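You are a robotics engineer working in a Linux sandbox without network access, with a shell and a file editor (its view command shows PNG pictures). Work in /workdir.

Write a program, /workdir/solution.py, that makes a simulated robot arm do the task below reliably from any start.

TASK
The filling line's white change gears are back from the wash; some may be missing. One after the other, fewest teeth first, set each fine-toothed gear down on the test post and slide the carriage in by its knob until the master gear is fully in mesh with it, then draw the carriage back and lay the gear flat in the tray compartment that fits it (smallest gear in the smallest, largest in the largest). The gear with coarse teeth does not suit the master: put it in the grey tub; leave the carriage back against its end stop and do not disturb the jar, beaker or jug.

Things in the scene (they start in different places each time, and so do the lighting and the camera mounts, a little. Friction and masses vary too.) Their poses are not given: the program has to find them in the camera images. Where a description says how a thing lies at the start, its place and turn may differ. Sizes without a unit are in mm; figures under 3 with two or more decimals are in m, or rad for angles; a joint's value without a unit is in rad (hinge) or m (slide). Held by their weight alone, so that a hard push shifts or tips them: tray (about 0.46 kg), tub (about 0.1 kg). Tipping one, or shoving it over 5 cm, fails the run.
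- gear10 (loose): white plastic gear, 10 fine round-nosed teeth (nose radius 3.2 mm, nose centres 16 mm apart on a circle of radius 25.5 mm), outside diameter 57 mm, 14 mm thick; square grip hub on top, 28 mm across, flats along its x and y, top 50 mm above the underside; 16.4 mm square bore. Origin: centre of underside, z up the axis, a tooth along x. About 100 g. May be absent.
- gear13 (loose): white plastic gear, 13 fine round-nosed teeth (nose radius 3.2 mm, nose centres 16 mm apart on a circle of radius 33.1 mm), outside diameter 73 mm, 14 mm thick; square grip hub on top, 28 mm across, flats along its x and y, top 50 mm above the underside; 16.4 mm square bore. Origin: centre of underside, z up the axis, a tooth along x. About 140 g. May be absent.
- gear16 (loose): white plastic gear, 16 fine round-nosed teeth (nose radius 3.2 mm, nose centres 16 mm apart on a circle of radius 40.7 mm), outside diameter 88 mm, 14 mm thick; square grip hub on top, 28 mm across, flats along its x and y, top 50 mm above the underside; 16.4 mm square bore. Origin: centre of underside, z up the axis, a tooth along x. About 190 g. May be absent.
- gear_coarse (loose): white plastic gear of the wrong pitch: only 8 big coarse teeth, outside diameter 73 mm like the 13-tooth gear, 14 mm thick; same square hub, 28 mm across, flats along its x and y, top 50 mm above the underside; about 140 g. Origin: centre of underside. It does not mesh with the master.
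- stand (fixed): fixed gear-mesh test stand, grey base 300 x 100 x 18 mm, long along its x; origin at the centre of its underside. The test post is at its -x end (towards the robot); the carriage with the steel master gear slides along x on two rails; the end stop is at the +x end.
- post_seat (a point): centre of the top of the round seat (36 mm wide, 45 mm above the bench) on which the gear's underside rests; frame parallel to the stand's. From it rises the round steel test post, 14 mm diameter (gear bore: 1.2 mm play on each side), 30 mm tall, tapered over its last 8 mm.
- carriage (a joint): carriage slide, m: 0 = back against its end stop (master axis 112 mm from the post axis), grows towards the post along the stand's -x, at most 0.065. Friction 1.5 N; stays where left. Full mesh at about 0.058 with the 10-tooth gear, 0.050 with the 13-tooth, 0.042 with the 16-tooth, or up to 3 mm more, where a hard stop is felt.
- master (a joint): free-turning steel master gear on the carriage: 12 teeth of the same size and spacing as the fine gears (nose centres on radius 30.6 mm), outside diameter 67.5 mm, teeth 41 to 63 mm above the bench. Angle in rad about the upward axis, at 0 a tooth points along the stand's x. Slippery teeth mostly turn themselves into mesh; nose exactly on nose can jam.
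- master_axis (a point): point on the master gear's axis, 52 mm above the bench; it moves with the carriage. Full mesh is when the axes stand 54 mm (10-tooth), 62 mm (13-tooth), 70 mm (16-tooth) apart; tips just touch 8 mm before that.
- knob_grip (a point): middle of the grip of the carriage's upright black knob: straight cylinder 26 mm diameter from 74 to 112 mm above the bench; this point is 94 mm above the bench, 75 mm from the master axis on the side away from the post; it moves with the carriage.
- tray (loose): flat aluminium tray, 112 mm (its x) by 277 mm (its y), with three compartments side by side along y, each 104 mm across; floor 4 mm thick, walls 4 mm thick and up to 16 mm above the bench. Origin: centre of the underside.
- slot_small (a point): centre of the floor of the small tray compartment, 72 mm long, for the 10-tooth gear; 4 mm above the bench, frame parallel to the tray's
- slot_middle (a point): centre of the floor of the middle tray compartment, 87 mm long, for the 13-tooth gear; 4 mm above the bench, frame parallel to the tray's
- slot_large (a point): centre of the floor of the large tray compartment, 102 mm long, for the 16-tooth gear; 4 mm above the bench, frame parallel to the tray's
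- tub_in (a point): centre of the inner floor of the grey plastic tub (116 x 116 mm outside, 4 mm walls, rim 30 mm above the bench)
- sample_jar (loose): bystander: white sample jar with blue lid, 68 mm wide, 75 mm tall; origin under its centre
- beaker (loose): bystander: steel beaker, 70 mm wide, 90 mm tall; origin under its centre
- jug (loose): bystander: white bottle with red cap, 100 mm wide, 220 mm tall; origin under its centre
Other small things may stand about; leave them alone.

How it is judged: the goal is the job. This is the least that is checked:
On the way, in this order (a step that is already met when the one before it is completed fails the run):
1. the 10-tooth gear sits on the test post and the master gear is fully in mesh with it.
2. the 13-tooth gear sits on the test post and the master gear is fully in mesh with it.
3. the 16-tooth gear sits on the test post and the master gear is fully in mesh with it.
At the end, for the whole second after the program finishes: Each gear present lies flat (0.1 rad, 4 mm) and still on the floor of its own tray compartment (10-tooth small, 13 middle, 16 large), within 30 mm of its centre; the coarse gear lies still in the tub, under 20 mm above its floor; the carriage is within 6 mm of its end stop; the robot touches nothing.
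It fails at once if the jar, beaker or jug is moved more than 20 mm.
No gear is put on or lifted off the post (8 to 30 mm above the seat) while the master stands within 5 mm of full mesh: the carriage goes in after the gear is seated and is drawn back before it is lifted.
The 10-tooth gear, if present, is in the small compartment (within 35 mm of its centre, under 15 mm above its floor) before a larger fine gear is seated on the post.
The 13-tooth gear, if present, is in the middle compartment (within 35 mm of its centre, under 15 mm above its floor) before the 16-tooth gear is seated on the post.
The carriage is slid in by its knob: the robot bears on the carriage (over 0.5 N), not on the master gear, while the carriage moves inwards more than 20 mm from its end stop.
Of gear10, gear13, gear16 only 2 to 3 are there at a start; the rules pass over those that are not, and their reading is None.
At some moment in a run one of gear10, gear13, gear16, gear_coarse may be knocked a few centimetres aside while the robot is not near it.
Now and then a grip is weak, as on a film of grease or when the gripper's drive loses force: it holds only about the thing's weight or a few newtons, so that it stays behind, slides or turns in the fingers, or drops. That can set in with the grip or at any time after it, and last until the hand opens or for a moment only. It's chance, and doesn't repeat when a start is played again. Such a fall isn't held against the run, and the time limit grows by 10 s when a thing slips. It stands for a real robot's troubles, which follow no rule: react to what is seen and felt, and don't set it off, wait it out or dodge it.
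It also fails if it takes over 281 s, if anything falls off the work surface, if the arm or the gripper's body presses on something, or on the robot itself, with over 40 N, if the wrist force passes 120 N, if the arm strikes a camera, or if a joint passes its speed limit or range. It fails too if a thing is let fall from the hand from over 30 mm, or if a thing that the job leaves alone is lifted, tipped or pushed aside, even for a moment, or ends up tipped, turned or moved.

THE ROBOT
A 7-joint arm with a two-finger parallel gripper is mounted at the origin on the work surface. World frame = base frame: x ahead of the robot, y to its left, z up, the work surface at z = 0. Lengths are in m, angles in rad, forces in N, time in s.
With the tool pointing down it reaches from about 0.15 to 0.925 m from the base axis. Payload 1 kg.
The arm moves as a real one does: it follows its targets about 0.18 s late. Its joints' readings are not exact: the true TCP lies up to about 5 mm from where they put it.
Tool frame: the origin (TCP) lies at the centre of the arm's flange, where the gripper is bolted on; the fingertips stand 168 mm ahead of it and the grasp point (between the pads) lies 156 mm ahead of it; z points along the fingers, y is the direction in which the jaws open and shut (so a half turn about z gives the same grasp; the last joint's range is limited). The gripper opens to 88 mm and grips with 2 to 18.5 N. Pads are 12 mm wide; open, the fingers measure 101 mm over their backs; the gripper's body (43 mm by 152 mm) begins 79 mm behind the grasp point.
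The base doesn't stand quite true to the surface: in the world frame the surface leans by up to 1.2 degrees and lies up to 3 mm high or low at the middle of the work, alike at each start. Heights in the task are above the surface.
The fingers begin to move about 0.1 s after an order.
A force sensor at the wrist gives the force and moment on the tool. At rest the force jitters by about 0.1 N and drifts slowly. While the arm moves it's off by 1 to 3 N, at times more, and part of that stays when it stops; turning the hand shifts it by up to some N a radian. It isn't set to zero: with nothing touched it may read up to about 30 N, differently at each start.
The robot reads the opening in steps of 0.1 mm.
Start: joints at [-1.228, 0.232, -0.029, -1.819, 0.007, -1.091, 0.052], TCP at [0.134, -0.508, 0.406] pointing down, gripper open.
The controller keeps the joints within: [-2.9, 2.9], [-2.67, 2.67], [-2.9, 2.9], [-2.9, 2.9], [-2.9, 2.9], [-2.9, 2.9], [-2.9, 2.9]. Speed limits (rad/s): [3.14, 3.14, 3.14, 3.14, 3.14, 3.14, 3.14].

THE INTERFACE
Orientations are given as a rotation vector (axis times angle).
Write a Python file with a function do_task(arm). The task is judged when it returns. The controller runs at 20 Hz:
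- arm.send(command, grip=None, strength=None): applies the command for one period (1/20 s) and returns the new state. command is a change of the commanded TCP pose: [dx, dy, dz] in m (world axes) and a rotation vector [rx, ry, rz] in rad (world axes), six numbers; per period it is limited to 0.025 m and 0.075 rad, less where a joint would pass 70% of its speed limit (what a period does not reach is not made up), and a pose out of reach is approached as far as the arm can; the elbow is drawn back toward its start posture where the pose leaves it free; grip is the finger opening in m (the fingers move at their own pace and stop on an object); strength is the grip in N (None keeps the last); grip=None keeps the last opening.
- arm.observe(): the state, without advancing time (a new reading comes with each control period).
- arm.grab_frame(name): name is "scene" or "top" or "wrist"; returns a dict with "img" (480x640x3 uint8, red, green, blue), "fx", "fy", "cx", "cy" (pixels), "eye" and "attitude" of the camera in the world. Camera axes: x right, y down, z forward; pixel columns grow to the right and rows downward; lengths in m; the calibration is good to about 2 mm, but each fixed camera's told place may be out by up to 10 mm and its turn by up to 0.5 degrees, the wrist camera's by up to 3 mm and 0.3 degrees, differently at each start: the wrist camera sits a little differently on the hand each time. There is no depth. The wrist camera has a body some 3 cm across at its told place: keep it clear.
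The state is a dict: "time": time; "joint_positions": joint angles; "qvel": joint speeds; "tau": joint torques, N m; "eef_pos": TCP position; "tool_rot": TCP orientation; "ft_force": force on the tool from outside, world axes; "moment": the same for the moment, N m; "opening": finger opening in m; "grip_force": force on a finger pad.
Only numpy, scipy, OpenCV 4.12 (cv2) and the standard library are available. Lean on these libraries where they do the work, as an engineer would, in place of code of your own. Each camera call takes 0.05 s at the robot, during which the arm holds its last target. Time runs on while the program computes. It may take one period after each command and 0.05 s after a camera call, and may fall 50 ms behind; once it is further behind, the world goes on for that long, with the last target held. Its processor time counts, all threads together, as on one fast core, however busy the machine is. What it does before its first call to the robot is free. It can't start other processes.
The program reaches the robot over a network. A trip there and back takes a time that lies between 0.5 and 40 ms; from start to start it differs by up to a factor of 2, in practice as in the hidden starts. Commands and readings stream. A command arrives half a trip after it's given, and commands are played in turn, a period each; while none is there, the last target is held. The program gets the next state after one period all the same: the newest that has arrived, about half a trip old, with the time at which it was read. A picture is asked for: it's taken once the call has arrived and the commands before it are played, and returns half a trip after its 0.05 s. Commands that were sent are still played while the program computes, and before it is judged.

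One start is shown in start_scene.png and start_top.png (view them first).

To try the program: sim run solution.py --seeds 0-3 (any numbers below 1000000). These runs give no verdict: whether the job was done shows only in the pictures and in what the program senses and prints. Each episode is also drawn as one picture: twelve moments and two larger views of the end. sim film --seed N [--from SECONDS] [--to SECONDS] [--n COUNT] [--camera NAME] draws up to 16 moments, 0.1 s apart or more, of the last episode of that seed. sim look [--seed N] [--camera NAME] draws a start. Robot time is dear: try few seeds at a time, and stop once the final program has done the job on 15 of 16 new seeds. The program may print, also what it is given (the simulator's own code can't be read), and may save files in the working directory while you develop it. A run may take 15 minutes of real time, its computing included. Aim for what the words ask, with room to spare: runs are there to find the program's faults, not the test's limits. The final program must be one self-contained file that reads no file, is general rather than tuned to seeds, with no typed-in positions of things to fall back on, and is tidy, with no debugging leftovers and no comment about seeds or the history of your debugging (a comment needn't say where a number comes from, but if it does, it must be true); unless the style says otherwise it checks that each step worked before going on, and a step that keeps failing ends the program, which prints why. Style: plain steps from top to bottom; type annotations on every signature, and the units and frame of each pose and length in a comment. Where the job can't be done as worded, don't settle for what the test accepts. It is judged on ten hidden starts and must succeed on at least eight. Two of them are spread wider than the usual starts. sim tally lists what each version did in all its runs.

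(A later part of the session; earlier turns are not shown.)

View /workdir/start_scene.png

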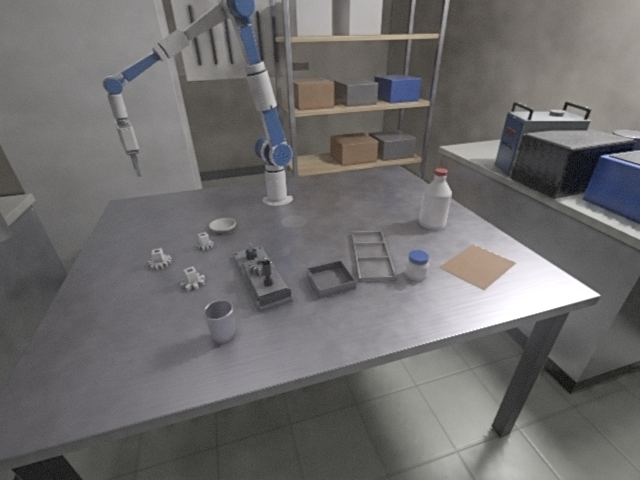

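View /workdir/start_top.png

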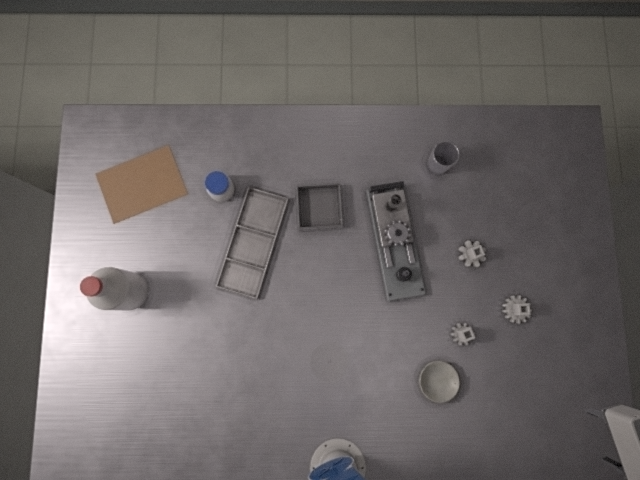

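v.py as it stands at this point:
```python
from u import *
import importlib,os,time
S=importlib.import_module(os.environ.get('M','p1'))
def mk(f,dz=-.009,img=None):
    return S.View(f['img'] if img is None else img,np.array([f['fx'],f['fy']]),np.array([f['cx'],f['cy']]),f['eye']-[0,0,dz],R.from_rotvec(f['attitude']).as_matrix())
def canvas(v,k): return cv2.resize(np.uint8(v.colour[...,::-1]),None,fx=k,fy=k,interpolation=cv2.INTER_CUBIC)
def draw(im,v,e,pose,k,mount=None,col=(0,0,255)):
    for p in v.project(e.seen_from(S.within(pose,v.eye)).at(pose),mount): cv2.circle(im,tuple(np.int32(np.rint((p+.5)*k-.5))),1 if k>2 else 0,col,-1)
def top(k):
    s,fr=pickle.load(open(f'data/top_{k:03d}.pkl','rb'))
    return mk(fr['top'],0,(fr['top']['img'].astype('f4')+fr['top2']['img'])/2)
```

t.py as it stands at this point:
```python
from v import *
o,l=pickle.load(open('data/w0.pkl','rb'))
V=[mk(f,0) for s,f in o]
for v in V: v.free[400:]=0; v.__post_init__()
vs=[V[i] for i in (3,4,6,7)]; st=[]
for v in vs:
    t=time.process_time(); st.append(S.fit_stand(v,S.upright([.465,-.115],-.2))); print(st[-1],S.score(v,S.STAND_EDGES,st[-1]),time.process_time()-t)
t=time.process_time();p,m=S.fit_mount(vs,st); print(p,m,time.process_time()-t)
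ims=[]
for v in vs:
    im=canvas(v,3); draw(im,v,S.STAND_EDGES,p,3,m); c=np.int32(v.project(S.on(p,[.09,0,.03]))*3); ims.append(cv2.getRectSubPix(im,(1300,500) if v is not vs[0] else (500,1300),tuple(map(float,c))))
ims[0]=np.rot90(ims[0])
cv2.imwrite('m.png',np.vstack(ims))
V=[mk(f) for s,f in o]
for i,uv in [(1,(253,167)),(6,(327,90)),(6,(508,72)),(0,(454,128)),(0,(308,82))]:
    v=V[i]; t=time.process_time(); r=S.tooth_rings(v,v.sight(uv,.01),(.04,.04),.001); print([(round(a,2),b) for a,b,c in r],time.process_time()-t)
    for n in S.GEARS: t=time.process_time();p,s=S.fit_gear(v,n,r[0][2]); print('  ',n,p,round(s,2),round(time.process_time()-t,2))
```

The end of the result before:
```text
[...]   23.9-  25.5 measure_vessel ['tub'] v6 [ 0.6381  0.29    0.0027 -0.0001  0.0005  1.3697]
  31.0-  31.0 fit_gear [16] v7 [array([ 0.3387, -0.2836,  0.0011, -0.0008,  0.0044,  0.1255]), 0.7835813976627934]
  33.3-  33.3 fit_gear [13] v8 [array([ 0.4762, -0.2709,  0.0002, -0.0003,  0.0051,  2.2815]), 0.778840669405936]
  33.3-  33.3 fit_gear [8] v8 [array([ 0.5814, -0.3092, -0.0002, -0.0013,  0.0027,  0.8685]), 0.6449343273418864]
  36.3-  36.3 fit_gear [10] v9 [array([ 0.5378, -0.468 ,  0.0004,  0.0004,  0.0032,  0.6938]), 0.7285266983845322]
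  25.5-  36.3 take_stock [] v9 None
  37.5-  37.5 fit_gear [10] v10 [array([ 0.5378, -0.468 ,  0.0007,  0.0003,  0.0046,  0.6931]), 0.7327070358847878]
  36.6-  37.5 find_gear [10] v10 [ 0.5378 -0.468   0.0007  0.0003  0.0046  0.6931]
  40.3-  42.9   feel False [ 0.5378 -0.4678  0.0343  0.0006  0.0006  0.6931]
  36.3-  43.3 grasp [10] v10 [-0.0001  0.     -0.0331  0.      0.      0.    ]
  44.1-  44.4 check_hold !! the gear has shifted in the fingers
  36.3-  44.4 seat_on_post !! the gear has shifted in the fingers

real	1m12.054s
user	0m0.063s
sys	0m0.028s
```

```bash
cd /workdir; sed -i "s/'p1'/'solution'/" v.py; cat >> v.py <<'E'
def load(k):
    L=pickle.load(open(f'runs/{k}.pkl','rb')); V=[]
    for d in L['views']:
        v=S.View(d['colour'],d['focal'],d['centre'],d['eye'],d['turn'],np.unpackbits(d['free']).reshape(480,640).astype('f4')); v.d=d; V.append(v)
    return L,V
E
cat > t.py <<'E'
from v import *
L,V=load(0); v=V[11]
p=S.compose(v.d['hand'],np.array([0,0,-.033,0,0,0])); e=S.GEAR_EDGES[10]
q=S.refine(v,e,p,[0.002, 0.002, 0.003, 0.01, 0.01, 0.01]); print(S.relative(v.d['hand'],q),S.score(v,e,q),S.score(v,e,p))
im=canvas(v,4); im2=im.copy(); draw(im,v,e,q,4); im[cv2.resize(v.free,None,fx=4,fy=4)<.5,1]+=30
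cv2.imwrite('m.png',np.hstack([im[800:1700,900:1850],im2[800:1700,900:1850]]))
for s,c,g in L['states'][-130:]: print(round(s['time'],2),s['eef_pos'][2].round(4),s['ft_force'].round(1),s['opening'],round(s['grip_force'],1),np.abs(s['qvel']).max().round(3),c[2].round(4),g)
E
python3 t.py
```

View /workdir/m.png

```text
[-0.001  -0.0004 -0.033   0.004   0.0038 -0.0014] 0.49260398101997166 0.4257260356968402
37.99 0.2441 [  2.6   4.2 -10.5] 0.049968 0.0 0.449 -0.0018 None
38.04 0.243 [ 1.7  4.2 -9.9] 0.049968 0.0 0.639 -0.0018 None
38.09 0.2416 [ 2.3  3.7 -8.7] 0.049968 0.0 0.791 -0.0018 None
38.14 0.24 [ 1.2  5.  -9.8] 0.049968 0.0 0.898 -0.0018 None
38.19 0.2382 [ 2.   4.  -9.2] 0.049968 0.0 0.967 -0.0018 None
38.24 0.2365 [ 1.3  3.2 -9.2] 0.049968 0.0 1.012 -0.0018 None
38.29 0.2347 [  1.    5.3 -10.6] 0.049968 0.0 1.037 -0.0018 None
38.34 0.2331 [ 1.8  3.7 -9.2] 0.049968 0.0 1.053 -0.0017 None
38.39 0.2314 [ 2.   3.5 -9.6] 0.049968 0.0 1.06 -0.0014 None
38.44 0.2299 [ 2.5  3.8 -9.3] 0.049968 0.0 1.038 -0.0009 None
38.49 0.2284 [ 1.7  4.6 -9.4] 0.049968 0.0 0.963 -0.0004 None
38.54 0.2268 [ 1.6  4.3 -9.8] 0.049968 0.0 0.823 -0.0001 None
38.59 0.2256 [  1.4   4.7 -10.8] 0.049968 0.0 0.64 0.0 None
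38.64 0.2246 [  1.5   5.5 -10.6] 0.049968 0.0 0.455 0.0 None
38.69 0.224 [  2.3   4.7 -10.8] 0.049968 0.0 0.305 0.0 None
38.74 0.2234 [  1.9   5.2 -10.3] 0.049968 0.0 0.203 0.0 None
38.79 0.2231 [  2.3   4.5 -10.1] 0.049968 0.0 0.134 0.0 None
38.84 0.2229 [  1.8   4.8 -10.2] 0.049968 0.0 0.093 0.0 None
38.89 0.2226 [  1.8   4.4 -10.1] 0.049968 0.0 0.067 0.0 None
38.94 0.2225 [  2.2   4.9 -10.5] 0.049968 0.0 0.052 0.0 None
38.99 0.2225 [  1.9   5.1 -10.2] 0.049968 0.0 0.055 0.0 None
39.04 0.2227 [  1.9   5.  -10.4] 0.049968 0.0 0.055 0.0 None
39.09 0.2229 [  1.8   5.1 -10.2] 0.049968 0.0 0.052 0.0 None
39.14 0.2231 [  1.8   5.1 -10.2] 0.049968 0.0 0.049 0.0 None
39.19 0.2233 [  1.7   5.1 -10.4] 0.049968 0.0 0.048 0.0 None
39.24 0.2235 [  1.6   5.  -10.2] 0.049968 0.0 0.048 0.0 None
39.29 0.2235 [  1.7   4.9 -10.3] 0.049968 0.0 0.045 0.0 None
39.34 0.2236 [  1.8   5.  -10.2] 0.049968 0.0 0.045 0.0 None
39.39 0.2237 [  1.7   5.1 -10.3] 0.049968 0.0 0.043 0.0 None
39.44 0.2237 [  1.8   4.9 -10.3] 0.049968 0.0 0.044 0.0 None
39.49 0.2237 [  1.8   4.9 -10.3] 0.049968 0.0 0.042 0.0 None
39.54 0.2237 [  1.7   4.8 -10.2] 0.049968 0.0 0.041 0.0 None
39.59 0.2237 [  1.8   5.  -10.3] 0.049968 0.0 0.038 0.0 None
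39.64 0.2237 [  1.9   5.1 -10.3] 0.049968 0.0 0.039 0.0 None
39.69 0.2237 [  1.8   4.9 -10.3] 0.049968 0.0 0.038 0.0 None
39.74 0.2237 [  1.8   5.  -10.3] 0.049968 0.0 0.038 0.0 None
39.79 0.2237 [  1.7   5.  -10.2] 0.049968 0.0 0.037 0.0 None
39.84 0.2237 [  1.8   5.  -10.3] 0.049968 0.0 0.036 0.0 None
39.89 0.2237 [  1.7   5.  -10.2] 0.049968 0.0 0.035 0.0 None
39.94 0.2237 [  1.8   5.1 -10.3] 0.049968 0.0 0.034 0.0 None
39.99 0.2237 [  1.9   4.9 -10.3] 0.049968 0.0 0.033 0.0 None
40.04 0.2237 [  1.7   5.  -10.2] 0.049968 0.0 0.033 0.0 None
40.09 0.2237 [  1.8   5.  -10.4] 0.049968 0.0 0.033 -0.0005 None
40.14 0.2237 [  1.8   4.9 -10.2] 0.049968 0.0 0.032 -0.0015 None
40.19 0.2237 [  2.    4.9 -10.1] 0.049968 0.0 0.031 -0.0023 None
40.24 0.2235 [  1.7   4.9 -10.1] 0.049968 0.0 0.03 -0.0023 None
40.29 0.2232 [  1.7   5.2 -10.4] 0.049968 0.0 0.04 -0.0015 None
40.34 0.2226 [  1.9   4.8 -10.1] 0.049968 0.0 0.051 -0.0005 None
40.39 0.2214 [  1.2   4.9 -10.1] 0.049968 0.0 0.051 0.0 None
40.44 0.2197 [  1.7   4.9 -10.3] 0.049968 0.0 0.041 0.0 None
40.49 0.2181 [  2.4   4.7 -10.3] 0.049968 0.0 0.029 0.0 None
40.54 0.217 [  2.    4.8 -10.1] 0.049968 0.0 0.027 0.0 None
40.59 0.2164 [  1.9   4.9 -10.4] 0.049968 0.0 0.025 0.0 None
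40.64 0.216 [  1.9   4.9 -10.1] 0.049968 0.0 0.025 0.0 None
40.69 0.2159 [  1.9   4.8 -10. ] 0.049968 0.0 0.026 0.0 None
40.74 0.2157 [  1.9   4.9 -10. ] 0.049968 0.0 0.025 0.0 None
40.79 0.2156 [  1.8   5.  -10. ] 0.049968 0.0 0.025 0.0 None
40.84 0.2155 [  1.6   5.  -10.1] 0.049968 0.0 0.025 0.0 None
40.89 0.2153 [  1.7   5.1 -10.1] 0.049968 0.0 0.024 0.0 None
40.94 0.2152 [  1.6   5.  -10.1] 0.049968 0.0 0.022 0.0 None
40.99 0.2151 [  1.7   4.9 -10.1] 0.049968 0.0 0.022 0.0 None
41.04 0.215 [  1.6   5.1 -10. ] 0.049968 0.0 0.023 0.0 None
41.09 0.2148 [ 1.6  4.8 -9.9] 0.049968 0.0 0.022 0.0 None
41.14 0.2147 [  1.6   5.  -10.1] 0.049968 0.0 0.021 0.0 None
41.19 0.2146 [  1.8   4.9 -10.1] 0.049968 0.0 0.021 0.0 None
41.24 0.2145 [  1.9   4.9 -10.1] 0.049968 0.0 0.02 0.0 None
41.29 0.2144 [  1.8   4.9 -10.1] 0.049968 0.0 0.02 0.0 None
41.34 0.2143 [  1.9   5.  -10.2] 0.049968 0.0 0.019 0.0 None
41.39 0.2143 [  2.    5.  -10.2] 0.049968 0.0 0.019 0.0 None
41.44 0.2145 [  1.9   5.  -10.4] 0.049968 0.0 0.02 0.0 None
41.49 0.2147 [  1.9   5.  -10.4] 0.049968 0.0 0.018 0.0 None
41.54 0.2149 [  1.8   4.9 -10.1] 0.049968 0.0 0.019 0.0 None
41.59 0.215 [  1.7   4.8 -10.3] 0.049968 0.0 0.017 0.0 None
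41.64 0.2151 [  1.7   4.9 -10.1] 0.049968 0.0 0.016 0.0 None
41.69 0.2152 [  1.7   5.  -10.2] 0.049968 0.0 0.017 0.0 None
41.74 0.2153 [  1.8   5.1 -10.3] 0.049968 0.0 0.017 0.0 None
41.79 0.2153 [  1.6   5.1 -10.2] 0.049968 0.0 0.017 0.0 None
41.84 0.2153 [  1.7   5.  -10.3] 0.049968 0.0 0.016 0.0 None
41.89 0.2153 [  1.6   5.1 -10.2] 0.049968 0.0 0.015 -0.0015 None
41.94 0.2153 [  1.8   4.9 -10.3] 0.049968 0.0 0.016 -0.0015 None
41.99 0.2152 [  1.9   5.  -10.3] 0.049968 0.0 0.017 -0.0015 None
42.04 0.2151 [  2.    4.9 -10.4] 0.049968 0.0 0.027 -0.0015 None
42.09 0.2148 [  1.8   4.9 -10.3] 0.049968 0.0 0.035 -0.0015 None
42.14 0.2141 [  1.9   4.7 -10.3] 0.049968 0.0 0.041 -0.0005 None
42.19 0.2127 [  2.4   4.9 -10.3] 0.049968 0.0 0.042 -0.003 None
42.24 0.2111 [ 2.5  4.9 -9.9] 0.049968 0.0 0.041 -0.003 None
42.29 0.2094 [  2.2   4.6 -10. ] 0.049968 0.0 0.055 -0.003 None
42.34 0.2074 [  2.2   4.4 -10. ] 0.049968 0.0 0.07 -0.003 None
42.39 0.2049 [  1.7   4.7 -10. ] 0.049968 0.0 0.08 -0.003 None
42.44 0.202 [ 1.4  4.5 -9.7] 0.049968 0.0 0.086 -0.003 None
42.49 0.199 [  1.2   4.2 -10.1] 0.049968 0.0 0.09 -0.003 None
42.54 0.196 [  1.1   4.4 -10.1] 0.049968 0.0 0.092 -0.003 None
42.59 0.1929 [  1.8   4.5 -10.2] 0.049968 0.0 0.095 -0.003 None
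42.64 0.1899 [  2.2   4.3 -10.1] 0.049968 0.0 0.095 -0.001 None
42.69 0.1869 [ 2.4  5.2 -9.8] 0.049968 0.0 0.091 0.0 None
42.74 0.1841 [  2.1   4.5 -10.3] 0.049968 0.0 0.071 0.0 None
42.79 0.182 [  2.1   4.6 -10.4] 0.049968 0.0 0.05 0.0 None
42.84 0.1806 [  2.2   5.  -10.2] 0.049968 0.0 0.032 0.0 None
42.89 0.18 [  1.9   5.1 -10.3] 0.049968 0.0 0.02 0.0 None
42.94 0.1797 [  1.7   5.  -10.4] 0.049968 0.0 0.012 0.0 0.0
42.99 0.1797 [  1.9   5.  -10.2] 0.049968 0.0 0.009 0.0 None
43.04 0.1797 [  1.7   4.9 -10.2] 0.04968 0.0 0.01 0.0 None
43.09 0.1796 [  1.8   4.7 -10.1] 0.044784000000000004 0.0 0.009 0.0 None
43.14 0.1795 [  1.8   5.  -10.1] 0.037008 0.0 0.008 0.0 None
43.19 0.1795 [ 0.8  6.3 -9.4] 0.028224 0.2 0.06 0.0 None
43.24 0.1795 [ 1.8  4.8 -9.5] 0.027792 18.5 0.009 0.0 None
43.29 0.1795 [ 1.9  4.7 -9.3] 0.027792 18.5 0.009 0.0 None
43.34 0.1794 [ 1.6  4.9 -9.1] 0.027792 18.5 0.008 0.0 None
43.39 0.1794 [ 1.5  5.1 -8.7] 0.027792 18.5 0.009 0.0002 None
43.44 0.1794 [ 1.5  5.2 -8.5] 0.027792 18.5 0.008 0.0008 None
43.49 0.1794 [ 1.5  5.3 -8.1] 0.027792 18.5 0.008 0.0018 None
43.54 0.1794 [ 1.6  5.2 -8.1] 0.027792 18.5 0.008 0.0028 None
43.59 0.1795 [ 1.9  4.7 -9.7] 0.027936 18.5 0.008 0.0034 None
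43.64 0.1796 [  2.1   4.5 -11.3] 0.027792 18.5 0.056 0.0036 None
43.69 0.1807 [  2.    4.7 -11.4] 0.027792 18.5 0.085 0.0036 None
43.74 0.1829 [  1.6   4.9 -11.5] 0.027792 18.5 0.086 0.0036 None
43.79 0.1859 [  1.7   4.8 -10.9] 0.027792 18.5 0.102 0.0036 None
43.84 0.1895 [  1.2   4.6 -11.3] 0.027792 18.5 0.104 0.0036 None
43.89 0.1935 [  1.8   4.9 -11.1] 0.027792 18.5 0.11 0.0036 None
43.94 0.1976 [  1.6   5.  -11.1] 0.027792 18.5 0.113 0.0034 None
43.99 0.2016 [  1.6   3.8 -10.8] 0.027792 18.5 0.116 0.0028 None
44.04 0.2054 [  1.8   4.3 -10.8] 0.027792 18.5 0.113 0.0018 None
44.09 0.2091 [  1.9   4.9 -11.6] 0.027792 18.5 0.105 0.0008 None
44.14 0.2123 [  1.8   5.6 -11. ] 0.027792 18.5 0.088 0.0002 None
44.19 0.215 [  2.6   5.1 -11.2] 0.027792 18.5 0.069 0.0 None
44.24 0.2169 [  2.4   4.8 -11.3] 0.027792 18.5 0.046 0.0 None
44.29 0.218 [  1.9   5.  -11.3] 0.027792 18.5 0.03 0.0 None
44.34 0.2186 [  1.3   4.9 -11.7] 0.027792 18.5 0.017 0.0 None
44.39 0.2188 [  1.5   4.8 -11.6] 0.027792 18.5 0.011 0.0 None
44.44 0.2189 [  1.6   5.2 -11.6] 0.027792 18.5 0.007 0.0 None
```

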